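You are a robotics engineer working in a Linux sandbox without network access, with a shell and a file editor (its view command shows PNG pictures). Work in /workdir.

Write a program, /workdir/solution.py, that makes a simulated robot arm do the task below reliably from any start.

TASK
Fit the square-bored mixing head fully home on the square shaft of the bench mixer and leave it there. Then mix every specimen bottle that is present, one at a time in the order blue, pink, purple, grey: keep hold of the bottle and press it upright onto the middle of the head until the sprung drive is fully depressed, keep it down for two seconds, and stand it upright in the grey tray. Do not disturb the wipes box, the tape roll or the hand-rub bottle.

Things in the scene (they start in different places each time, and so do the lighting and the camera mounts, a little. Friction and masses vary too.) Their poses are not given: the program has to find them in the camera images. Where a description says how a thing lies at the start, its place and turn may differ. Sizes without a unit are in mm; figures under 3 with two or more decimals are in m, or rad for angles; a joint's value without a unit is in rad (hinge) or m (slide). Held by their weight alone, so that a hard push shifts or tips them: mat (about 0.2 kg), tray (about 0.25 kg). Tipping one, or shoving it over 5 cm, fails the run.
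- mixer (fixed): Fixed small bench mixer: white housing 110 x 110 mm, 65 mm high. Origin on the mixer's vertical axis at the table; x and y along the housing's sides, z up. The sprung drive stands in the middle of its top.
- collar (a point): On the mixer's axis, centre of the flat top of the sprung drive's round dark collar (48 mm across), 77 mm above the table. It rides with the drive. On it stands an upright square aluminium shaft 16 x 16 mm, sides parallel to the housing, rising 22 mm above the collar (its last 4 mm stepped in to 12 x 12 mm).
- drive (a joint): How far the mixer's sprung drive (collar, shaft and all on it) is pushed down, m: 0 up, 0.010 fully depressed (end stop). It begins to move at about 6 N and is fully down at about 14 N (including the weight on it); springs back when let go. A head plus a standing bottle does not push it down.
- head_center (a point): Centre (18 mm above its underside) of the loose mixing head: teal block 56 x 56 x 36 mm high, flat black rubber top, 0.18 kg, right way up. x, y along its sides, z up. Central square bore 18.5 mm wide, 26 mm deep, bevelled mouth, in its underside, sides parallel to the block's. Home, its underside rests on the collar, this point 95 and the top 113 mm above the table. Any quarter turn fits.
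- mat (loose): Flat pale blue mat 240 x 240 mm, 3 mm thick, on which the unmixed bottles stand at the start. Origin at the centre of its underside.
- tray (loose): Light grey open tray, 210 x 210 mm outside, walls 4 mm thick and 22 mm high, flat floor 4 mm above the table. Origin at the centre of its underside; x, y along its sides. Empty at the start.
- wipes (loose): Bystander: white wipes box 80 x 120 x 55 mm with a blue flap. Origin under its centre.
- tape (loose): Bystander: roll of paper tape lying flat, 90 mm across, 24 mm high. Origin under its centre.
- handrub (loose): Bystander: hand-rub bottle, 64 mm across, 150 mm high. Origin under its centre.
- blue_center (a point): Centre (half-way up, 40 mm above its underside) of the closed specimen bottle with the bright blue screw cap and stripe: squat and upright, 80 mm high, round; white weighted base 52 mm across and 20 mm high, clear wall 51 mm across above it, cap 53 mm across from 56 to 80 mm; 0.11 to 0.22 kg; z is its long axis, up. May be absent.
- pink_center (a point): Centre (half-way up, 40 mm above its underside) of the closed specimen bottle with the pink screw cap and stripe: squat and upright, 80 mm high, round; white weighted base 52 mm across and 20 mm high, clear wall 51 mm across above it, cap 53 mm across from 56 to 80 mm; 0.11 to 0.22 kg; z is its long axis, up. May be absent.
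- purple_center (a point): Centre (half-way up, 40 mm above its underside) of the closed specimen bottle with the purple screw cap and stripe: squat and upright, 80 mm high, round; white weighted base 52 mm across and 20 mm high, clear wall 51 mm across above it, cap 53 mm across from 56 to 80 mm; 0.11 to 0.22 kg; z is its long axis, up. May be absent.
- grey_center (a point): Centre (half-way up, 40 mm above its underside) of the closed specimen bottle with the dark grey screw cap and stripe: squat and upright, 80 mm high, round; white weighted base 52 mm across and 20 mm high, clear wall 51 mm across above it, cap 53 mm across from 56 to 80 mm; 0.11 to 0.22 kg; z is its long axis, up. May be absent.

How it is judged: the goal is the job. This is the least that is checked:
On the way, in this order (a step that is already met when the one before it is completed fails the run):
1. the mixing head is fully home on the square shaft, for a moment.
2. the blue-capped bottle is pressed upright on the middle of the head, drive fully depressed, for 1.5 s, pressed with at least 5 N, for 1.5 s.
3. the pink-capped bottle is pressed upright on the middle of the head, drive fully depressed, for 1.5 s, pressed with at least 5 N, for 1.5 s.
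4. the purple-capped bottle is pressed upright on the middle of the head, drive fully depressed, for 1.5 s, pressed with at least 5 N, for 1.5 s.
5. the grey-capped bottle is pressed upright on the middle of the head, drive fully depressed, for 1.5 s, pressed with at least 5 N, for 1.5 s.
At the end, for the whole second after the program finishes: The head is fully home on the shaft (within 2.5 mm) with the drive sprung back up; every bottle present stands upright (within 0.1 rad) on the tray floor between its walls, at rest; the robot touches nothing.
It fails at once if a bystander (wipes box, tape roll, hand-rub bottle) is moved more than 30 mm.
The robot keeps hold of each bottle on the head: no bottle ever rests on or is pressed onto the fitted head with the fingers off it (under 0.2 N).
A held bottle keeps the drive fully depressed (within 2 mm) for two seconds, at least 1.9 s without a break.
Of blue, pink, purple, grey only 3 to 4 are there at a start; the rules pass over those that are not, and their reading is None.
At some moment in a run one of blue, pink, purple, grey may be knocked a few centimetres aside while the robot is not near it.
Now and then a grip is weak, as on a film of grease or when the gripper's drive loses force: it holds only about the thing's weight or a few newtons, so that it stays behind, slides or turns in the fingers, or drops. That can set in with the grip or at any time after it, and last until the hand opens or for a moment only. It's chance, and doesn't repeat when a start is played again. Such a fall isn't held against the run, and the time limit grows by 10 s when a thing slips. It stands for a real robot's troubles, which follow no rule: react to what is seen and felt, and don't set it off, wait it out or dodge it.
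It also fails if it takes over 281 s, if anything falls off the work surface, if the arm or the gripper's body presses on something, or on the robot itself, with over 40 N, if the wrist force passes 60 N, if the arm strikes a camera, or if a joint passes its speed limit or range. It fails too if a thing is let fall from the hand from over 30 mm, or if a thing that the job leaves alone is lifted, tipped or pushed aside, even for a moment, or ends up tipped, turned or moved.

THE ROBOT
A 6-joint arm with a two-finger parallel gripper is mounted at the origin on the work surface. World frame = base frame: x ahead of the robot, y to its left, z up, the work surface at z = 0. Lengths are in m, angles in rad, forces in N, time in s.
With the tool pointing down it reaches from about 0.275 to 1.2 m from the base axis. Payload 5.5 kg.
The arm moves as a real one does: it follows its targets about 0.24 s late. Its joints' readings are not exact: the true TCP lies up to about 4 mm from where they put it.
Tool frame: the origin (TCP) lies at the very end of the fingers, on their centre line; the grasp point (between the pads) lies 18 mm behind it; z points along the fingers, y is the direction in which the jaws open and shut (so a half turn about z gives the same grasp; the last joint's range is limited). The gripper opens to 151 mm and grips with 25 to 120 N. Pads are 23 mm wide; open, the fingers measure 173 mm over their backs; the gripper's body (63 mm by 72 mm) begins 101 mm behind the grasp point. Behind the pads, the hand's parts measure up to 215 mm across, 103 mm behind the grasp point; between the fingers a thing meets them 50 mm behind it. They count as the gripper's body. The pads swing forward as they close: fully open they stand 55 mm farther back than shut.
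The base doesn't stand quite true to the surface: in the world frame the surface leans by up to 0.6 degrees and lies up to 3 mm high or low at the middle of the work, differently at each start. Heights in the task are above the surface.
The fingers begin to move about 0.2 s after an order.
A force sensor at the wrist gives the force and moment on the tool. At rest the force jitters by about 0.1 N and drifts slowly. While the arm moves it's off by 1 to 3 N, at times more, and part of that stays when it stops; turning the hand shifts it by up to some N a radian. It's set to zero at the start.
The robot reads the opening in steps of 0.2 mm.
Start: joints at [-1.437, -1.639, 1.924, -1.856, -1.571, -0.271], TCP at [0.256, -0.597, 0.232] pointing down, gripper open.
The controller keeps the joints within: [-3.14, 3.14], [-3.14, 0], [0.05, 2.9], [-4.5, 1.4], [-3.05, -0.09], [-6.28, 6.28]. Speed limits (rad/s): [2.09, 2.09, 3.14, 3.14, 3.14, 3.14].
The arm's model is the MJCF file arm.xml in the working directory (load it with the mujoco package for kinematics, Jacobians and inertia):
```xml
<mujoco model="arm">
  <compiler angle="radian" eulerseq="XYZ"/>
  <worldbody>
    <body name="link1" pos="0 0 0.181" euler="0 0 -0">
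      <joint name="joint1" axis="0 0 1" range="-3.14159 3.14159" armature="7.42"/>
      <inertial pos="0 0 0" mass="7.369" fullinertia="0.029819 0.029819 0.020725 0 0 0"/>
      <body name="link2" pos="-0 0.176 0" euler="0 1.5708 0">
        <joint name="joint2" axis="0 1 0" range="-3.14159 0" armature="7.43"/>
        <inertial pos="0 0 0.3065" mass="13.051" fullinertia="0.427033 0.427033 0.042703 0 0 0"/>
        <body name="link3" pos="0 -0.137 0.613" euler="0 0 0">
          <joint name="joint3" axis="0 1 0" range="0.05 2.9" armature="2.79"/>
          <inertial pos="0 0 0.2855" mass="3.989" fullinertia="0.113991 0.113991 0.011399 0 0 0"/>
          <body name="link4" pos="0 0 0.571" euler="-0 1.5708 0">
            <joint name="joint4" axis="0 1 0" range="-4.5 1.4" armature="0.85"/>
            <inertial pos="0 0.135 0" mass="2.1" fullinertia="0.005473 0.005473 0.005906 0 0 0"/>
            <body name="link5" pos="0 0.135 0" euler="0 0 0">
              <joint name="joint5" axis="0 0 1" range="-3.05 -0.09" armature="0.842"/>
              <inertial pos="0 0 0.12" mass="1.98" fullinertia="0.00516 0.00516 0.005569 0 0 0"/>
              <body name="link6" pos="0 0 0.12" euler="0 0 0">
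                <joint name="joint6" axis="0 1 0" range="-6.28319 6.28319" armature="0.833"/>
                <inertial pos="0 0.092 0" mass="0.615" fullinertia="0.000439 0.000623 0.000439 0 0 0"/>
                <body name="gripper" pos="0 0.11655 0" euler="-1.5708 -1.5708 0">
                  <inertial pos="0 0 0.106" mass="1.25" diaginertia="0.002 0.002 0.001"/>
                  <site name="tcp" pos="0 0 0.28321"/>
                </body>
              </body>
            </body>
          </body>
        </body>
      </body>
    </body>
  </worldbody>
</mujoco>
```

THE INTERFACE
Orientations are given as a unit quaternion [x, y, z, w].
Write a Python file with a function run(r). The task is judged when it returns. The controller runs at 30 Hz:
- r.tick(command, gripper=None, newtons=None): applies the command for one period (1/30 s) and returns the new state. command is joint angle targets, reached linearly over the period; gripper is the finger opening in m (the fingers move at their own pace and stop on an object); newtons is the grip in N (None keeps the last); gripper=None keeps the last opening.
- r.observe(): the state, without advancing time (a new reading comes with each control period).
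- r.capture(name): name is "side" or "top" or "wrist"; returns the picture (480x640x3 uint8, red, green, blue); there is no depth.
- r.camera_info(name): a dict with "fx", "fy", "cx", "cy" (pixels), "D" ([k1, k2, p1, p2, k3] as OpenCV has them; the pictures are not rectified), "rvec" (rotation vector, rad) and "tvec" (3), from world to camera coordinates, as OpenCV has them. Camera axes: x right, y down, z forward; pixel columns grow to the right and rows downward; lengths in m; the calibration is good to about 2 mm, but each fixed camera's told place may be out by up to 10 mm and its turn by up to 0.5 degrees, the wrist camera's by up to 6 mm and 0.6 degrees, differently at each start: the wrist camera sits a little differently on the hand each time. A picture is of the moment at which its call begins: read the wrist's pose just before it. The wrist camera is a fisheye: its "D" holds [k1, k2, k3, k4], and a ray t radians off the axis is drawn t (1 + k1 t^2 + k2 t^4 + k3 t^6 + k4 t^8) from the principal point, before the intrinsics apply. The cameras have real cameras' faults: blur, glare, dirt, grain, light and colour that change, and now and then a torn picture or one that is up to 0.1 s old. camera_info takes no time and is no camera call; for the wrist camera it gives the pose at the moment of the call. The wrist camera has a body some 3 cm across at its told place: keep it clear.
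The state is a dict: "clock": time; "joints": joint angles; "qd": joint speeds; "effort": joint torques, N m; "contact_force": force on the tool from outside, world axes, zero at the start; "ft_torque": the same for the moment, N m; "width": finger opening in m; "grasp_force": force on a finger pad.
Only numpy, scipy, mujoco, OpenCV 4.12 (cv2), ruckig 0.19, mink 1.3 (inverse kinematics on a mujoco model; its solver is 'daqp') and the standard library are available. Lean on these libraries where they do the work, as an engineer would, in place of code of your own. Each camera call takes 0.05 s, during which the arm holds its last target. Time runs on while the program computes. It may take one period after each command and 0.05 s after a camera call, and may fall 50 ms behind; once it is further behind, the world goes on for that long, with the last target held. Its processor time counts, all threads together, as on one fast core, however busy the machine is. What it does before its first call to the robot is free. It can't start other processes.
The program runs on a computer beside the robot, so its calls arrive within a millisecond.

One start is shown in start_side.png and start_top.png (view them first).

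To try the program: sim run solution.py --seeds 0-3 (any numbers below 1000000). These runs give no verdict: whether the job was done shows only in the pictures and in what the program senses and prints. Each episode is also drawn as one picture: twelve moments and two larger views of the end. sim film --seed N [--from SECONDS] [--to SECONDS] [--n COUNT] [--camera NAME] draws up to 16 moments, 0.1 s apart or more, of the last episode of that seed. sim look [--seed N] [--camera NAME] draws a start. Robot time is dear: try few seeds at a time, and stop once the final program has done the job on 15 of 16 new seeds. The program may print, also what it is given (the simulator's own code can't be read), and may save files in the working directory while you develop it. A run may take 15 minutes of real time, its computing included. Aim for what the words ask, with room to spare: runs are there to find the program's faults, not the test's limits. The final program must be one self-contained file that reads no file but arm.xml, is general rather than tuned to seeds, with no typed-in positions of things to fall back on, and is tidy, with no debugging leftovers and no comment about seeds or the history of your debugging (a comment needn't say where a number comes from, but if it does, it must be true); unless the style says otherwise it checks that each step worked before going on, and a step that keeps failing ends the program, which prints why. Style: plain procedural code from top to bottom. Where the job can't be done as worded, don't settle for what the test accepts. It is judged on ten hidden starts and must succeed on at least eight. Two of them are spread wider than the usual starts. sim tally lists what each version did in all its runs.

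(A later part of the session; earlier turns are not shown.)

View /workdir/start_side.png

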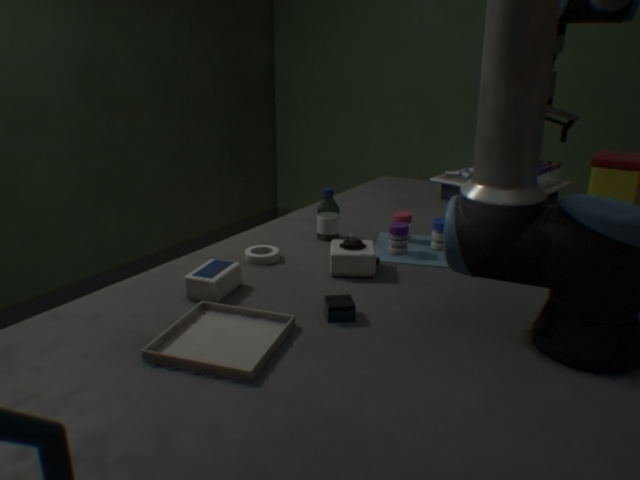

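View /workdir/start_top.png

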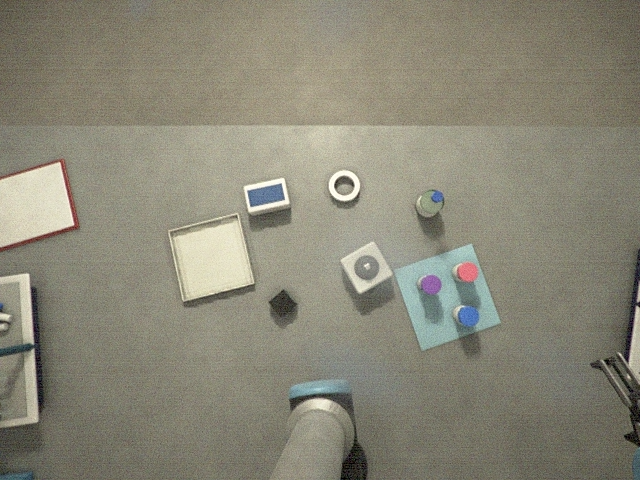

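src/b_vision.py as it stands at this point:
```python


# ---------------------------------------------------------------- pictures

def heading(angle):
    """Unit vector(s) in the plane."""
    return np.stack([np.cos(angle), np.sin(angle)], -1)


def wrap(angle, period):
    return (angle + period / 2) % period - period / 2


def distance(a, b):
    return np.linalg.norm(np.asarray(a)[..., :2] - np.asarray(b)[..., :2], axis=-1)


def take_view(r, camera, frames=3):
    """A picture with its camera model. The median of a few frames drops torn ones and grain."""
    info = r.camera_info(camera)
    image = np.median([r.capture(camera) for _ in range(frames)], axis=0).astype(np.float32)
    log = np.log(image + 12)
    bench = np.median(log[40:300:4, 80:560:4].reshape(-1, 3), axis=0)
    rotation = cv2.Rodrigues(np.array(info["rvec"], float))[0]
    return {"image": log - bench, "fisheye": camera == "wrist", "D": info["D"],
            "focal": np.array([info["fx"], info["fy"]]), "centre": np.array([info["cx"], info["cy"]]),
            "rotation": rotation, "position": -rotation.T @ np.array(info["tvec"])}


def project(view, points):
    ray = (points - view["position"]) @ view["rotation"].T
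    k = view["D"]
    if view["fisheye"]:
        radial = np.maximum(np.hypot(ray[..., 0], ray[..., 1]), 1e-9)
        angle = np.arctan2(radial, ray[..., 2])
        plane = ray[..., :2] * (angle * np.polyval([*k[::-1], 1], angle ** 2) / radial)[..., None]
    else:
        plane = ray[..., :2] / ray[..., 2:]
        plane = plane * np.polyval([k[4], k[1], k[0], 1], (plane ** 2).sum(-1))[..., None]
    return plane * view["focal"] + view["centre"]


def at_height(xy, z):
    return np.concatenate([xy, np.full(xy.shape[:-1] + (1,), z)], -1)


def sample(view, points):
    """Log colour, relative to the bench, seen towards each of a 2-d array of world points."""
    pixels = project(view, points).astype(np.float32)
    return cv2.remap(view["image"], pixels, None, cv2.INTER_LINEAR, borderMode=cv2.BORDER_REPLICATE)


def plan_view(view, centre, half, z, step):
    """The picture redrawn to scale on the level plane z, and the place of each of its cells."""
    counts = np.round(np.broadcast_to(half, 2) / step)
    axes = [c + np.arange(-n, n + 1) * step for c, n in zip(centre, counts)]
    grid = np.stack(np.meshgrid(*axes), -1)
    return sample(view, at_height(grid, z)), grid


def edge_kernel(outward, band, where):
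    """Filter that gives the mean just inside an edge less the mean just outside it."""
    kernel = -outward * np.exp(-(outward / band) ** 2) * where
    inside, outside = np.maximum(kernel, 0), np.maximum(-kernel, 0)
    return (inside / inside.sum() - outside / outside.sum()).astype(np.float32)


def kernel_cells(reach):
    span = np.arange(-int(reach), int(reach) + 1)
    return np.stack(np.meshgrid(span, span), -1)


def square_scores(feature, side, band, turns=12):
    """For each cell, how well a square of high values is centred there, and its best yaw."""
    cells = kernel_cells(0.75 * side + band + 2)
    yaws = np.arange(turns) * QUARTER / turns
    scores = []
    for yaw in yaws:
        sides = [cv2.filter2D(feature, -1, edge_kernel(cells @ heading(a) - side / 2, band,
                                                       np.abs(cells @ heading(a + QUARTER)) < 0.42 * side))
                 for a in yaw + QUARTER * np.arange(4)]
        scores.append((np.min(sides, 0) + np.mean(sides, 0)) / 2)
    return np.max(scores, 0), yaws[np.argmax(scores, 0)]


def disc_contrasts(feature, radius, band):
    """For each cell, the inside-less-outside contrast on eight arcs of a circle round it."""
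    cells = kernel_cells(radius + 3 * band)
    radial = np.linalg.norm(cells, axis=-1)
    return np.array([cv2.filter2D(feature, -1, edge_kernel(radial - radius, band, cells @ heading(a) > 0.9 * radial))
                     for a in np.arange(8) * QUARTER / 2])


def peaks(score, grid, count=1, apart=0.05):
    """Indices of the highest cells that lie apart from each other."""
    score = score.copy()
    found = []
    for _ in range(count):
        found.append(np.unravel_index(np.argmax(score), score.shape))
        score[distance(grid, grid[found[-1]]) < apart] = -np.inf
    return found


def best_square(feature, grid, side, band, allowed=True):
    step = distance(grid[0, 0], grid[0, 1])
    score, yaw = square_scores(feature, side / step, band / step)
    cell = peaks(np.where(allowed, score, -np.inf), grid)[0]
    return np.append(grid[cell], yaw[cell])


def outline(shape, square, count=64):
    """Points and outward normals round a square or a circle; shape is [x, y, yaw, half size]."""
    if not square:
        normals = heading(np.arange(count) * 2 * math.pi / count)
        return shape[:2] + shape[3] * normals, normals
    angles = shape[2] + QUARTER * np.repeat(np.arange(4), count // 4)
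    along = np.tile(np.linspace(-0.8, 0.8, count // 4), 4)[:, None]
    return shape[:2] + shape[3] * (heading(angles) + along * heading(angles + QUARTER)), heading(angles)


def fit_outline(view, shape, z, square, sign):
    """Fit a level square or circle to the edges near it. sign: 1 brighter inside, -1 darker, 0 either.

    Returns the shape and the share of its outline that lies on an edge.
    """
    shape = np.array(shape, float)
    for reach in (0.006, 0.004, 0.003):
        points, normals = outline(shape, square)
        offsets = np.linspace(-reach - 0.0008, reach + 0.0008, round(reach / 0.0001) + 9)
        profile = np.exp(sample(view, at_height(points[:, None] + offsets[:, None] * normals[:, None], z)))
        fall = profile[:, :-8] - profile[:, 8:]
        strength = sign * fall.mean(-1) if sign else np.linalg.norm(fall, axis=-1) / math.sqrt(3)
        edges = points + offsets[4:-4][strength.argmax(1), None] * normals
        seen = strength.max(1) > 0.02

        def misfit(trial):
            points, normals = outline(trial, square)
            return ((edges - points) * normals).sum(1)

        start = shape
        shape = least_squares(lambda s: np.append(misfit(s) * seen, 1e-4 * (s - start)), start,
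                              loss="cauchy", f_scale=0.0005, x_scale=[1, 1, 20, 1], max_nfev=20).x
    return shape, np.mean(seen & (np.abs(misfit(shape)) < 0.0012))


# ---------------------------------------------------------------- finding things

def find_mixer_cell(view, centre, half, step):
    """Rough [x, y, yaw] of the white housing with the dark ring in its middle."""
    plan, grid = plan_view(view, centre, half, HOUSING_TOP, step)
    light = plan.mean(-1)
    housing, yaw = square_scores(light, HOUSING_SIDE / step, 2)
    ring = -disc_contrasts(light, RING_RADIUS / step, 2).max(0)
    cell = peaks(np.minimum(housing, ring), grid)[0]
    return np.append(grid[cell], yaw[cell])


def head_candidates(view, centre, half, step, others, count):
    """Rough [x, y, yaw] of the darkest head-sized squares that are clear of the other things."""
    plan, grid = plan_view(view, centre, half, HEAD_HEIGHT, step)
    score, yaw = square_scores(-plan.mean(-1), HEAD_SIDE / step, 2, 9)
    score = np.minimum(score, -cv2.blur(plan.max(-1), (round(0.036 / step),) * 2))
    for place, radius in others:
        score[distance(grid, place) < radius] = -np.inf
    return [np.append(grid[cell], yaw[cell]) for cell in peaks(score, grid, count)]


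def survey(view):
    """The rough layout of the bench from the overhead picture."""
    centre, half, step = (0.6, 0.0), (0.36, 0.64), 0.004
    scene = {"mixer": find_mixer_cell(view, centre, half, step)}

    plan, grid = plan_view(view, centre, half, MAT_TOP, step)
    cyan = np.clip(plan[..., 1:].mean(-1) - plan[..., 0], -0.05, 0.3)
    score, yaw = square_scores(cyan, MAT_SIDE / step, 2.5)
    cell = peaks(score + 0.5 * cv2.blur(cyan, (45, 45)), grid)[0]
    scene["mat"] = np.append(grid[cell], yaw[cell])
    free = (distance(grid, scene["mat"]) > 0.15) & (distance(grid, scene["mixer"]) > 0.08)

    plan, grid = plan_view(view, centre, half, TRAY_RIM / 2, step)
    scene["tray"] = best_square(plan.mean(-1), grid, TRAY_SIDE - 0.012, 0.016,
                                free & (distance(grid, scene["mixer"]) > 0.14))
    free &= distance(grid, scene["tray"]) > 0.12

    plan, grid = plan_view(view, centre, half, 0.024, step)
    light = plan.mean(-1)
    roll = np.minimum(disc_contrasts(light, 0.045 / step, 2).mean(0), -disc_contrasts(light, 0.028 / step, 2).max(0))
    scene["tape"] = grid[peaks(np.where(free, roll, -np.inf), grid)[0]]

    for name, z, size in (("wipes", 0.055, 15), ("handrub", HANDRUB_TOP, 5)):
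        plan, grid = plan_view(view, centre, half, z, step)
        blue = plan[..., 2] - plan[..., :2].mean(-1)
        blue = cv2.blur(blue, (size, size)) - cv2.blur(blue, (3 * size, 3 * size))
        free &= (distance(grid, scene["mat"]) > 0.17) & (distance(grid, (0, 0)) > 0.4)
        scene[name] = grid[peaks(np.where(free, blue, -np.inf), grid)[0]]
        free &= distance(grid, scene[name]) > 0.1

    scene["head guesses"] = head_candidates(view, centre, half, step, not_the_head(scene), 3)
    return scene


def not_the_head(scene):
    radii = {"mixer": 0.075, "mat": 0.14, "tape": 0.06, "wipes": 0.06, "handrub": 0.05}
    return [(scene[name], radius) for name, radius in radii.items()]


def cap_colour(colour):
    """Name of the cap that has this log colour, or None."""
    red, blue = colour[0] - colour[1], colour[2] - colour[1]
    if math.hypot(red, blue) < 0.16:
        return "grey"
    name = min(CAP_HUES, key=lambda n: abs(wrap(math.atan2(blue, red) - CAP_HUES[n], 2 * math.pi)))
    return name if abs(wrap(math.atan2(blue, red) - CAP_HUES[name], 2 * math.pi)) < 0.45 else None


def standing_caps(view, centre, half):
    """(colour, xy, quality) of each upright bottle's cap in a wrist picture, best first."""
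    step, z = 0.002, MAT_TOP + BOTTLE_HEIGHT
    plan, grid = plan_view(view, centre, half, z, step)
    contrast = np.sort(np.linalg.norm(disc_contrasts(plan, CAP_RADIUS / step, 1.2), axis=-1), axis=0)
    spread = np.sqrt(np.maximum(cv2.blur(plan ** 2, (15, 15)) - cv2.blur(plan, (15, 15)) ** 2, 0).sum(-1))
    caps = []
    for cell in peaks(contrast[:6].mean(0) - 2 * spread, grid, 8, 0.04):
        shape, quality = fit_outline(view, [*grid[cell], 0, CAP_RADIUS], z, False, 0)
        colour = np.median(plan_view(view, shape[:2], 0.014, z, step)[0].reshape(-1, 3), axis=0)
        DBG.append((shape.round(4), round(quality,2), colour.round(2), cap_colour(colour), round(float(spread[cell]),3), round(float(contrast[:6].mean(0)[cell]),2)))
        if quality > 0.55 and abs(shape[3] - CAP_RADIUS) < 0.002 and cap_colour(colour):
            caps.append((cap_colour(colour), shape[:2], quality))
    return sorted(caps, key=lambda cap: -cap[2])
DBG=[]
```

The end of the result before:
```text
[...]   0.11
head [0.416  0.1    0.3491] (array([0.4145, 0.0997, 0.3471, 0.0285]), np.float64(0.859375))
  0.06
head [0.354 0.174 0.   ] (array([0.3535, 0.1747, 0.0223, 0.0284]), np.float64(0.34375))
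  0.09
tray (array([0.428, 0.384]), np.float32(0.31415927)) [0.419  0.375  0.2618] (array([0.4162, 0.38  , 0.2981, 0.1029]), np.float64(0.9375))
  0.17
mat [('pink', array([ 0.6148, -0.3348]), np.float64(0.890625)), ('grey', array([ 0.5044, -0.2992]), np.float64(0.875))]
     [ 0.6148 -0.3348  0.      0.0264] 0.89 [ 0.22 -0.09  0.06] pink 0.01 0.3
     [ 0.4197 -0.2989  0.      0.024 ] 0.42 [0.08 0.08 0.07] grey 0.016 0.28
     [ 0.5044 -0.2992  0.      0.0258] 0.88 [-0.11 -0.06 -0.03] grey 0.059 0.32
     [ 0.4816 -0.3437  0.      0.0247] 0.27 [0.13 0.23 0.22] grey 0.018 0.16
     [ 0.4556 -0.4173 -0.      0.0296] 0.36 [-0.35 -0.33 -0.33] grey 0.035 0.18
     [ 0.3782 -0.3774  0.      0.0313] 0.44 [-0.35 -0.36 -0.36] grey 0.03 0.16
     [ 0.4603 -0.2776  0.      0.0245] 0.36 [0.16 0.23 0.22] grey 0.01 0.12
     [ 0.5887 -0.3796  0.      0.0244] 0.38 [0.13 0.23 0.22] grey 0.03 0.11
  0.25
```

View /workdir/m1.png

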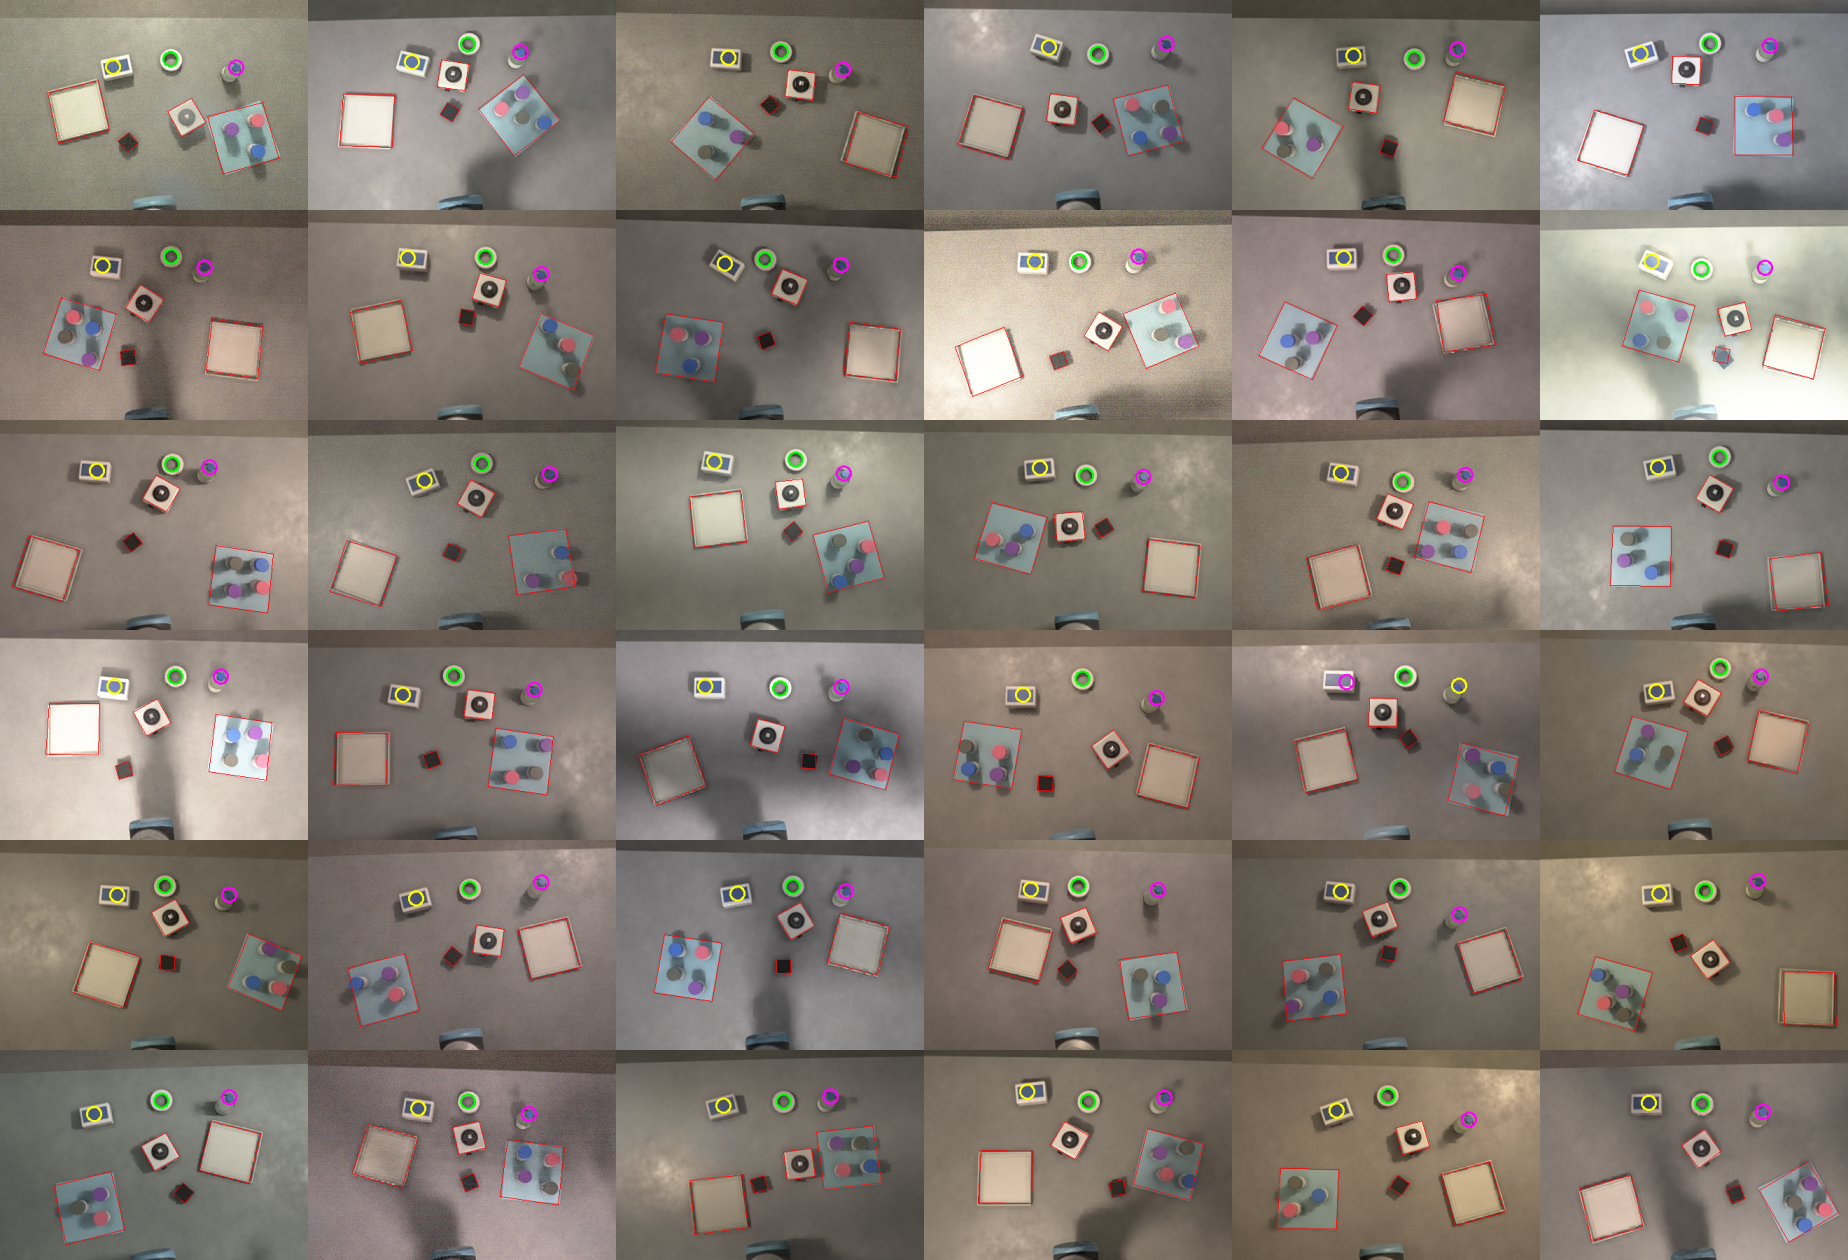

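```bash
cd /workdir; python - <<'E'
s=open('src/b_vision.py').read()
s=s.replace("""        blue = cv2.blur(blue, (size, size)) - cv2.blur(blue, (3 * size, 3 * size))
""","""        blue = cv2.blur(blue, (size, size)) - cv2.blur(blue, (3 * size, 3 * size))
        if name == "wipes":
            blue = np.minimum(blue, cv2.blur(plan[..., 2], (25, 25)) - cv2.blur(plan[..., 2], (45, 45)))
""")
open('src/b_vision.py','w').write(s)
E
sed -i 's/"pink": 0.3/"pink": 0.42/' src/a_head.py
cat > src/c_motion.py <<'E'


# ---------------------------------------------------------------- moving

def orientation(yaw, pitch):
    c, s, cp, sp = math.cos(yaw), math.sin(yaw), math.cos(pitch), math.sin(pitch)
    return np.array([[c, s, 0], [s, -c, 0], [0, 0, -1]]) @ np.array([[cp, 0, sp], [0, 1, 0], [-sp, 0, cp]])


def forward(joints):
    DATA.qpos[:] = joints
    mujoco.mj_kinematics(MODEL, DATA)
    return DATA.site_xpos[0].copy(), DATA.site_xmat[0].reshape(3, 3).copy()


def inverse(joints, pose):
    joints, jacobian, goal = joints.copy(), np.zeros((6, 6)), orientation(*pose[3:])
    for _ in range(20):
        position, rotation = forward(joints)
        error = np.append(pose[:3] - position, cv2.Rodrigues(goal @ rotation.T)[0])
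        if np.abs(error).max() < 1e-6:
            break
        mujoco.mj_comPos(MODEL, DATA)
        mujoco.mj_jacSite(MODEL, DATA, jacobian[:3], jacobian[3:], 0)
        joints += np.linalg.solve(jacobian, error)
    return joints


def tcp(arm):
    return forward(arm["state"]["joints"])[0]


def step(arm, pose, gripper=None, newtons=None):
    """One control period towards pose. The target leads a little to offset the arm's lag."""
    joints = inverse(arm["joints"], pose)
    arm["state"] = arm["r"].tick(joints + LEAD * (joints - arm["joints"]), gripper, newtons)
    arm["joints"], arm["pose"] = joints, np.array(pose, float)
    LOG.append((arm["pose"], tcp(arm), arm["state"]))


def hold(arm, seconds):
    """Stay put; returns the mean wrist force over the last few periods."""
    forces = []
    for _ in range(max(round(seconds / DT), 1)):
        step(arm, arm["pose"])
        forces.append(arm["state"]["contact_force"])
    return np.mean(forces[-4:], axis=0)


def move(arm, xy=None, z=None, yaw=None, pitch=None, speed=0.45):
    start = arm["pose"].copy()
    goal = start.copy()
    for index, value in ((slice(2), None if xy is None else xy[:2]), (2, z), (3, yaw), (4, pitch)):
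        if value is not None:
            goal[index] = value
    length = max(np.linalg.norm((goal - start) * [1, 1, 1, 0.25, 0.45]), 1e-5)
    request, profile = InputParameter(1), Trajectory(1)
    request.target_position = [length]
    request.max_velocity, request.max_acceleration, request.max_jerk = [speed], [0.8], [4.0]
    Ruckig(1).calculate(request, profile)
    for tick in range(1, int(profile.duration / DT) + 2):
        done = profile.at_time(min(tick * DT, profile.duration))[0][0] / length
        step(arm, start + done * (goal - start))


def set_fingers(arm, width, newtons=None):
    """Order an opening and wait until the fingers have stopped."""
    step(arm, arm["pose"], width, newtons)
    hold(arm, 0.3)
    for _ in range(20):
        before = arm["state"]["width"]
        hold(arm, 0.1)
        if abs(arm["state"]["width"] - before) < 0.0005:
            break


def pad_setback(width):
    """How far behind the TCP the fingertips stand at an opening."""
    return FINGER_LINK - math.sqrt(FINGER_LINK ** 2 - (width / 2) ** 2)
LEAD=3; FINGER_LINK=.08; LOG=[]
E
cat > p2.py <<'E'
import pickle,time
def run(r):
    D=dict(views=[],marks=[])
    try: main(r,D)
    finally:
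        D['log']=LOG; pickle.dump(D,open('data/p2_%d.pkl'%int(time.time()*1000),'wb'))
def main(r,D):
    np.set_printoptions(suppress=True,precision=4,linewidth=200)
    s=r.observe(); p,R=forward(s['joints'])
    arm=dict(r=r,state=s,joints=s['joints'].copy(),pose=np.array([*p,math.atan2(R[1,0],R[0,0]),0]))
    S=survey(take_view(r,'top',5)); off=np.zeros(2)
    def shot(tag):
        hold(arm,.45); i=r.camera_info('wrist'); ims=[r.capture('wrist') for _ in range(3)]
        D['views'].append((tag,arm['state'],i,ims))
        class F:
            def camera_info(s,n): return i
            def capture(s,n): return ims.append(ims.pop(0)) or ims[0]
        v=take_view(F(),'wrist'); v['position']+=orientation(*arm['pose'][3:])[:,:2]@off
        return v
    def mark(t): D['marks'].append((t,len(LOG))); print(t,round(arm['state']['clock'],1),tcp(arm),arm['state']['contact_force'].round(1),arm['state']['width'],round(arm['state']['grasp_force'],1))
    def look(tag,xy,yaw,z=.165,back=0):
        move(arm,xy[:2]-orientation(yaw,0)[:2,:2]@[.091+back,.0125],z,yaw); return shot(tag)
    def push(force,floor,vmax,gain=.0005):
        t=hold(arm,.5)
        while arm['pose'][2]>floor:
            f=arm['state']['contact_force']-t
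            if f[2]>force: break
            p=arm['pose'].copy(); p[2]-=DT*min(vmax,max(.002,gain*(force-f[2]))); step(arm,p)
        hold(arm,.3); return t
    v=look('mat',S['mat'],0 if S['mat'][0]>.5 else S['mat'][1]*2,.22,.05); caps={c:xy for c,xy,q in standing_caps(v,S['mat'][:2],.19)[::-1]}; print(caps)
    A=[];b=[];ys=[]
    for y in [-2.35,-.78,.78,2.35]:
        v=look('mixer',S['mixer'],y); m=find_mixer_cell(v,S['mixer'][:2],.05,.002)
        c,q=fit_outline(v,[*m,.034],.067,False,-1); h,q2=fit_outline(v,[*m,.054],.065,True,1); print(c,q,h,q2)
        A.append(np.c_[np.eye(2),-orientation(y,0)[:2,:2]]); b.append(c[:2]); ys.append(h[2])
    x=np.linalg.lstsq(np.vstack(A),np.hstack(b))[0]; print(x,np.vstack(A)@x-np.hstack(b)); off[:]=x[2:]; mx=x[:2]; my=np.angle(np.exp(4j*np.array(ys)).mean())/4
    g=S['head guesses'][0]; v=look('head',g,2.35); m=head_candidates(v,g[:2],.06,.002,[],1)[0]; h,q=fit_outline(v,[*m,.028],.036,True,-1); print(h,q)
    d=mx-h[:2]; ang=math.atan2(d[1],d[0]); y=ang+wrap(h[2]-ang,QUARTER); y=1.5+wrap(y-1.5,math.pi)
    step(arm,arm['pose'],.078); move(arm,h,None,y); move(arm,z=.006); hold(arm,.4); mark('at head'); set_fingers(arm,0,50); shot('head0'); mark('gripped')
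    move(arm,z=.025); shot('head1'); mark('lifted'); move(arm,z=.125); move(arm,mx,None,y+wrap(my-y,QUARTER)); move(arm,z=.115); shot('head2'); mark('above')
    push(18,.06,.012,.0008); mark('in'); hold(arm,.5); move(arm,z=arm['pose'][2]+.010,speed=.03); hold(arm,.4); mark('up'); set_fingers(arm,.078); move(arm,z=.165)
    v=look('home',mx,arm['pose'][3]); print(fit_outline(v,[*mx,my,.028],.113,True,-1))
    for k,c in enumerate([c for c in ORDER if c in caps]):
        v=look('cap',caps[c],arm['pose'][3]); cs=standing_caps(v,caps[c],.12); print(cs); xy=[x for n,x,q in cs if n==c][0]
        oth=[caps[n] for n in ORDER[ORDER.index(c)+1:] if n in caps]+[mx,S['handrub']]
        y=max(np.arange(-1.57,1.57,.1),key=lambda y:min(distance(xy+sg*.045*heading(y+QUARTER),o) for o in oth for sg in(1,-1)))
        move(arm,xy,None,y); move(arm,z=.041); hold(arm,.4); mark('at '+c); set_fingers(arm,0,50); shot('b0'); mark('gripped')
        move(arm,z=.061); shot('b1'); mark('lifted'); move(arm,z=.20); move(arm,mx); move(arm,z=.161); shot('b2'); mark('above')
        push(20,.125,.015,.0008); mark('pressed'); hold(arm,2.2); mark('held'); shot('b3'); move(arm,z=.20); 
        slot=S['tray'][:2]+.066*heading(S['tray'][2]+math.pi/4+k*QUARTER); move(arm,slot,None,wrap(S['tray'][2],QUARTER)); move(arm,z=.054); shot('b4'); mark('over tray')
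        push(4,.03,.008,.01); mark('placed'); set_fingers(arm,.075); move(arm,z=.165)
    v=look('tray',S['tray'],arm['pose'][3],.2,.03); print(standing_caps(v,S['tray'][:2],.16))
E
cat src/[abc]_*.py p2.py > probe2.py; sim run probe2.py --seeds 3,11
```

```text
seed 3: stopped at 134.47 s: the program stopped with an error, or used up its computing time (134.47 s, 1.0 s of it while the program computed)
  peaks (forces smoothed over 0.04 s; joint_speed as a share of its limit): {'wrist_N': 33.56, 'joint_speed': 0.64}
  printed:
    Traceback (most recent call last):
      File "/workdir/probe2.py", line 348, in run
        D['log']=LOG; pickle.dump(D,open('data/p2_%d.pkl'%int(time.time()*1000),'wb'))
                      ~~~~~~~~~~~^^^^^^^^^^^^^^^^^^^^^^^^^^^^^^^^^^^^^^^^^^^^^^^^^^^^^
    OSError: [Errno 27] File too large
    {'blue': array([ 0.4446, -0.1952]), 'purple': array([ 0.4649, -0.3077]), 'pink': array([ 0.5693, -0.165 ]), 'grey': array([ 0.5651, -0.279 ])}
    [ 0.5448  0.1036 -0.      0.0337] 1.0 [ 0.5453  0.1039 -0.0762  0.0538] 0.8125
    [0.5451 0.1039 1.4399 0.0337] 1.0 [0.5456 0.1041 1.4958 0.0538] 0.875
    [0.5447 0.1041 1.4399 0.0336] 1.0 [0.5451 0.1042 1.4923 0.0537] 0.875
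    [0.5444 0.104  1.4399 0.0336] 1.0 [0.5449 0.1041 1.4951 0.0537] 0.875
    [ 0.5447  0.1039 -0.0002  0.0002] [-0.0001 -0.     -0.0001  0.      0.0001  0.0001  0.0001 -0.0001]
    [ 0.4968 -0.0482  0.6668  0.0278] 0.96875
    at head 18.4 [ 0.4968 -0.0482  0.0062] [-1.5 -1.  -0. ] 0.078045 0.0
    gripped 19.4 [ 0.497  -0.0482  0.0064] [-6.6  2.1 12.5] 0.054395 49.9
    lifted 20.6 [ 0.4966 -0.0481  0.0248] [-2.1 -0.5 -2.5] 0.05418 52.7
    above 23.9 [0.5446 0.1039 0.1149] [-1.1  0.5 -2. ] 0.05418 52.7
    in 28.9 [0.545  0.1039 0.0743] [-16.2   0.9  26.4] 0.05418 55.1
    up 30.3 [0.5448 0.1039 0.0835] [-2.8  0.2  3.3] 0.05418 53.1
    (array([ 0.5451,  0.1028, -0.0813,  0.0278]), np.float64(0.84375))
    [('blue', array([ 0.4445, -0.1944]), np.float64(0.984375)), ('pink', array([ 0.5691, -0.1651]), np.float64(0.953125)), ('purple', array([ 0.4652, -0.308 ]), np.float64(0.9375)), ('grey', array([ 0.5422, -0.2099]), np.float64(0.828125))]
    at blue 38.4 [ 0.4445 -0.1944  0.0412] [-2.1 -1.1 -0.2] 0.078045 0.0
    gripped 39.4 [ 0.4449 -0.1947  0.0414] [-2.9 -0.4  6.1] 0.051385 52.1
    lifted 40.6 [ 0.4444 -0.1943  0.0608] [-2.2 -1.2 -2.5] 0.051385 52.2
    above 44.5 [0.5445 0.1039 0.1609] [-2.1 -0.9 -2.1] 0.051385 52.2
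    pressed 47.0 [0.5453 0.104  0.1431] [-13.8   1.5  27.6] 0.051385 54.9
    held 49.2 [0.5454 0.104  0.1431] [-14.1   1.7  28.1] 0.051385 55.0
    over tray 54.1 [0.4388 0.4451 0.0539] [-0.8  0.1 -2.1] 0.051385 52.2
    placed 56.3 [0.4395 0.4455 0.0449] [-4.3 -2.2 12.1] 0.051385 53.5
    [('pink', array([ 0.57  , -0.1649]), np.float64(0.96875)), ('grey', array([ 0.5432, -0.2097]), np.float64(0.859375))]
    at pink 63.9 [ 0.57   -0.1649  0.0412] [-2.1 -1.3 -0.4] 0.075035 0.0
    gripped 64.9 [ 0.5704 -0.1652  0.0414] [-2.7 -1.5  5.1] 0.051385 52.3
    lifted 66.0 [ 0.57   -0.1649  0.0608] [-1.5 -1.2 -1.3] 0.051385 52.0
    above 69.8 [0.5446 0.1039 0.1609] [-1.9 -1.2 -1.3] 0.051385 52.0
    pressed 72.5 [0.5453 0.1038 0.1414] [-15.4  -0.6  29.9] 0.051385 54.6
    held 74.7 [0.5453 0.1038 0.1413] [-16.   -0.6  30.7] 0.051385 54.7
    over tray 79.6 [0.4147 0.355  0.054 ] [-1.1  0.7 -1.1] 0.051385 52.0
    placed 82.2 [0.4157 0.3553 0.0424] [-5.3 -2.  16.1] 0.051385 53.6
    [('purple', array([ 0.4651, -0.3086]), np.float64(1.0)), ('grey', array([ 0.5422, -0.2104]), np.float64(0.890625))]
    at purple 89.2 [ 0.4651 -0.3086  0.0412] [-1.4  0.1 -0.4] 0.075035 0.0
    gripped 90.2 [ 0.4654 -0.3088  0.0414] [-1.4  1.3  5.1] 0.051385 52.5
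    lifted 91.4 [ 0.465  -0.3084  0.0608] [-1.7 -0.  -2.6] 0.051385 52.2
    above 95.5 [0.5445 0.1039 0.1609] [-1.4  0.2 -2.1] 0.051385 52.2
    pressed 98.0 [0.5458 0.104  0.1429] [-8.9  3.1 24.3] 0.051385 54.6
    held 100.2 [0.5458 0.104  0.1429] [-9.   3.1 24.6] 0.051385 54.6
    over tray 104.6 [0.5048 0.3308 0.0539] [-0.7  0.2 -2.2] 0.051385 52.2
    placed 106.8 [0.5057 0.3311 0.0448] [-5.3 -1.7 15.4] 0.051385 53.7
    [('grey', array([ 0.5428, -0.211 ]), np.float64(0.734375))]
    at grey 113.4 [ 0.5428 -0.211   0.0412] [-0.7  0.7 -0.3] 0.075035 0.0
    gripped 114.4 [ 0.5432 -0.2113  0.0414] [-0.2  0.2  4. ] 0.051385 52.2
    lifted 115.6 [ 0.5427 -0.2109  0.0608] [-0.2  0.4 -2.1] 0.051385 52.1
    above 119.5 [0.5446 0.1039 0.1609] [-0.9  0.5 -2.1] 0.051385 52.1
    pressed 122.2 [0.5459 0.1037 0.1418] [-7.7  0.3 23.9] 0.051385 54.3
    held 124.4 [0.546  0.1037 0.1418] [-7.9  0.3 24.4] 0.051385 54.4
    over tray 128.9 [0.529  0.4209 0.054 ] [-0.8  0.6 -2.1] 0.051385 52.1
    placed 131.1 [0.5297 0.4213 0.0444] [-3.8 -1.1 12.2] 0.051385 53.2
    [('pink', array([0.4161, 0.3542]), np.float64(0.953125)), ('blue', array([0.4394, 0.4443]), np.float64(0.84375)), ('purple', array([0.5069, 0.3302]), np.float64(0.78125)), ('grey', array([0.5297, 0.4208]), np.float64(0.71875))]
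seed 11: stopped at 141.87 s: the program stopped with an error, or used up its computing time (141.87 s, 0.97 s of it while the program computed)
  peaks (forces smoothed over 0.04 s; joint_speed as a share of its limit): {'wrist_N': 31.52, 'joint_speed': 0.61}
  printed:
    Traceback (most recent call last):
      File "/workdir/probe2.py", line 348, in run
        D['log']=LOG; pickle.dump(D,open('data/p2_%d.pkl'%int(time.time()*1000),'wb'))
                      ~~~~~~~~~~~^^^^^^^^^^^^^^^^^^^^^^^^^^^^^^^^^^^^^^^^^^^^^^^^^^^^^
    OSError: [Errno 27] File too large
    {'pink': array([0.6112, 0.2186]), 'blue': array([0.4846, 0.2423]), 'grey': array([0.4761, 0.1519]), 'purple': array([0.5794, 0.0851])}
    [ 0.5728 -0.1164  0.1309  0.0332] 1.0 [ 0.5722 -0.1168  0.2048  0.0531] 0.96875
    [ 0.5659 -0.122   0.1309  0.0332] 1.0 [ 0.5651 -0.1224  0.2025  0.0528] 0.859375
    [ 0.5711 -0.1287  0.1309  0.0332] 1.0 [ 0.57   -0.1293  0.2036  0.0525] 0.78125
    [ 0.5783 -0.1233  0.7854  0.0333] 1.0 [ 0.5739 -0.1251  0.8259  0.052 ] 0.1875
    [ 0.572  -0.1226  0.0049 -0.0038] [-0.      0.     -0.      0.0001  0.0002 -0.     -0.0001 -0.0001]
    [0.9951 0.3797 0.0092 0.0255] 0.390625
    at head 19.7 [0.9951 0.3797 0.0062] [1.  2.8 0.4] 0.078045 0.0
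    gripped 21.0 [0.9951 0.3797 0.006 ] [1.1 2.8 0.3] 0.0 0.0
    lifted 22.2 [0.9951 0.3797 0.025 ] [1.1 3.2 0.1] 0.0 0.0
    above 26.4 [ 0.572  -0.1226  0.115 ] [0.3 3.  0.3] 0.0 0.0
    in 30.4 [ 0.5725 -0.1228  0.0868] [-12.    9.6  28.1] 0.0 13.9
    up 31.9 [ 0.5722 -0.1226  0.0958] [-1.4  4.5  5.5] 0.0 2.7
    (array([ 0.5714, -0.1219,  0.2735,  0.0277]), np.float64(0.484375))
    [('blue', array([0.4887, 0.2483]), np.float64(0.96875)), ('grey', array([0.4806, 0.1577]), np.float64(0.78125))]
    at blue 41.4 [0.4887 0.2483 0.0412] [-0.2 -0.5  0.5] 0.078045 0.0
    gripped 42.4 [0.4891 0.2484 0.0414] [-0.6 -0.5  6.2] 0.051385 52.3
    lifted 43.5 [0.4886 0.2483 0.0609] [-0.4 -0.5 -1.2] 0.051385 52.0
    above 47.5 [ 0.572  -0.1225  0.161 ] [-0.6 -0.2 -0.5] 0.051385 52.0
    pressed 51.3 [ 0.5731 -0.1233  0.1286] [-7.1  1.2 24.9] 0.051385 54.3
    held 53.5 [ 0.5731 -0.1233  0.1286] [-7.3  1.1 25.3] 0.051385 54.4
    over tray 58.1 [ 0.4189 -0.3068  0.054 ] [ 1.3  0.7 -0.9] 0.051385 52.1
    placed 60.4 [ 0.4195 -0.3074  0.0439] [-0.6  4.2 15.2] 0.051385 53.4
    [('pink', array([0.6194, 0.224 ]), np.float64(0.96875)), ('purple', array([0.6373, 0.1044]), np.float64(0.9375))]
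    at pink 67.6 [0.6194 0.224  0.0412] [1.4 2.5 0.6] 0.075035 0.0
    gripped 68.6 [0.6198 0.2241 0.0414] [1.4 3.1 4.7] 0.051385 52.4
    lifted 69.8 [0.6193 0.224  0.0608] [ 1.4  2.2 -1. ] 0.051385 52.0
    above 73.8 [ 0.572  -0.1225  0.1609] [ 1.6  2.1 -0.7] 0.051385 52.0
    pressed 77.5 [ 0.573  -0.1231  0.1276] [-4.8  5.5 24.6] 0.051385 54.3
    held 79.8 [ 0.573  -0.1231  0.1276] [-5.1  5.8 25.2] 0.051385 54.4
    over tray 84.6 [ 0.3948 -0.3969  0.054 ] [ 1.1  0.2 -0.9] 0.051385 52.1
    placed 87.0 [ 0.3952 -0.3976  0.0431] [-1.1  3.4 14.6] 0.051385 53.4
    [('purple', array([0.6355, 0.103 ]), np.float64(0.953125)), ('grey', array([0.482 , 0.1544]), np.float64(0.875))]
    at purple 93.7 [0.6355 0.103  0.0412] [0.8 0.3 0.5] 0.075035 0.0
    gripped 94.7 [0.6359 0.1029 0.0414] [1.5 0.3 4.7] 0.051385 52.5
    lifted 95.9 [0.6353 0.103  0.0607] [ 1.3 -0.  -1.7] 0.051385 52.2
    above 99.6 [ 0.5719 -0.1225  0.1609] [ 1.   0.  -1.6] 0.051385 52.2
    pressed 103.5 [ 0.5731 -0.123   0.1272] [-3.6  4.6 23.5] 0.051385 54.5
    held 105.7 [ 0.5732 -0.123   0.1272] [-3.6  4.6 23.7] 0.051385 54.5
    over tray 110.2 [ 0.4849 -0.421   0.0539] [ 1.  -0.2 -1.7] 0.051385 52.4
    placed 112.5 [ 0.4853 -0.4216  0.0435] [-0.7  3.  12.3] 0.051385 53.5
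    [('grey', array([0.4807, 0.1557]), np.float64(0.875))]
    at grey 119.8 [0.4807 0.1557 0.0412] [-0.3 -0.1  0.7] 0.075035 0.0
    gripped 120.8 [0.4811 0.1557 0.0413] [-1.6 -0.1  6. ] 0.051385 52.0
    lifted 122.0 [0.4806 0.1557 0.0608] [-0.5  0.1 -1.3] 0.051385 52.1
    above 125.8 [ 0.5719 -0.1225  0.1609] [-0.4  0.1 -0.8] 0.051385 52.1
    pressed 129.5 [ 0.573  -0.1233  0.1285] [-6.7  1.3 23.7] 0.051385 54.4
    held 131.7 [ 0.573  -0.1233  0.1285] [-7.   1.3 24.2] 0.051385 54.4
    over tray 136.3 [ 0.5091 -0.3309  0.054 ] [ 1.4  0.3 -1.2] 0.051385 52.2
    placed 138.5 [ 0.5096 -0.3315  0.0444] [-1.1  4.2 15. ] 0.051385 53.5
    [('grey', array([ 0.5079, -0.3319]), np.float64(0.921875)), ('blue', array([ 0.4196, -0.3082]), np.float64(0.90625)), ('purple', array([ 0.4857, -0.422 ]), np.float64(0.859375)), ('pink', array([ 0.3953, -0.3976]), np.float64(0.75))]
seed 3 drawn, picture: /workdir/pics/film_7_3.png
seed 11 drawn, picture: /workdir/pics/film_7_11.png
2 run
```

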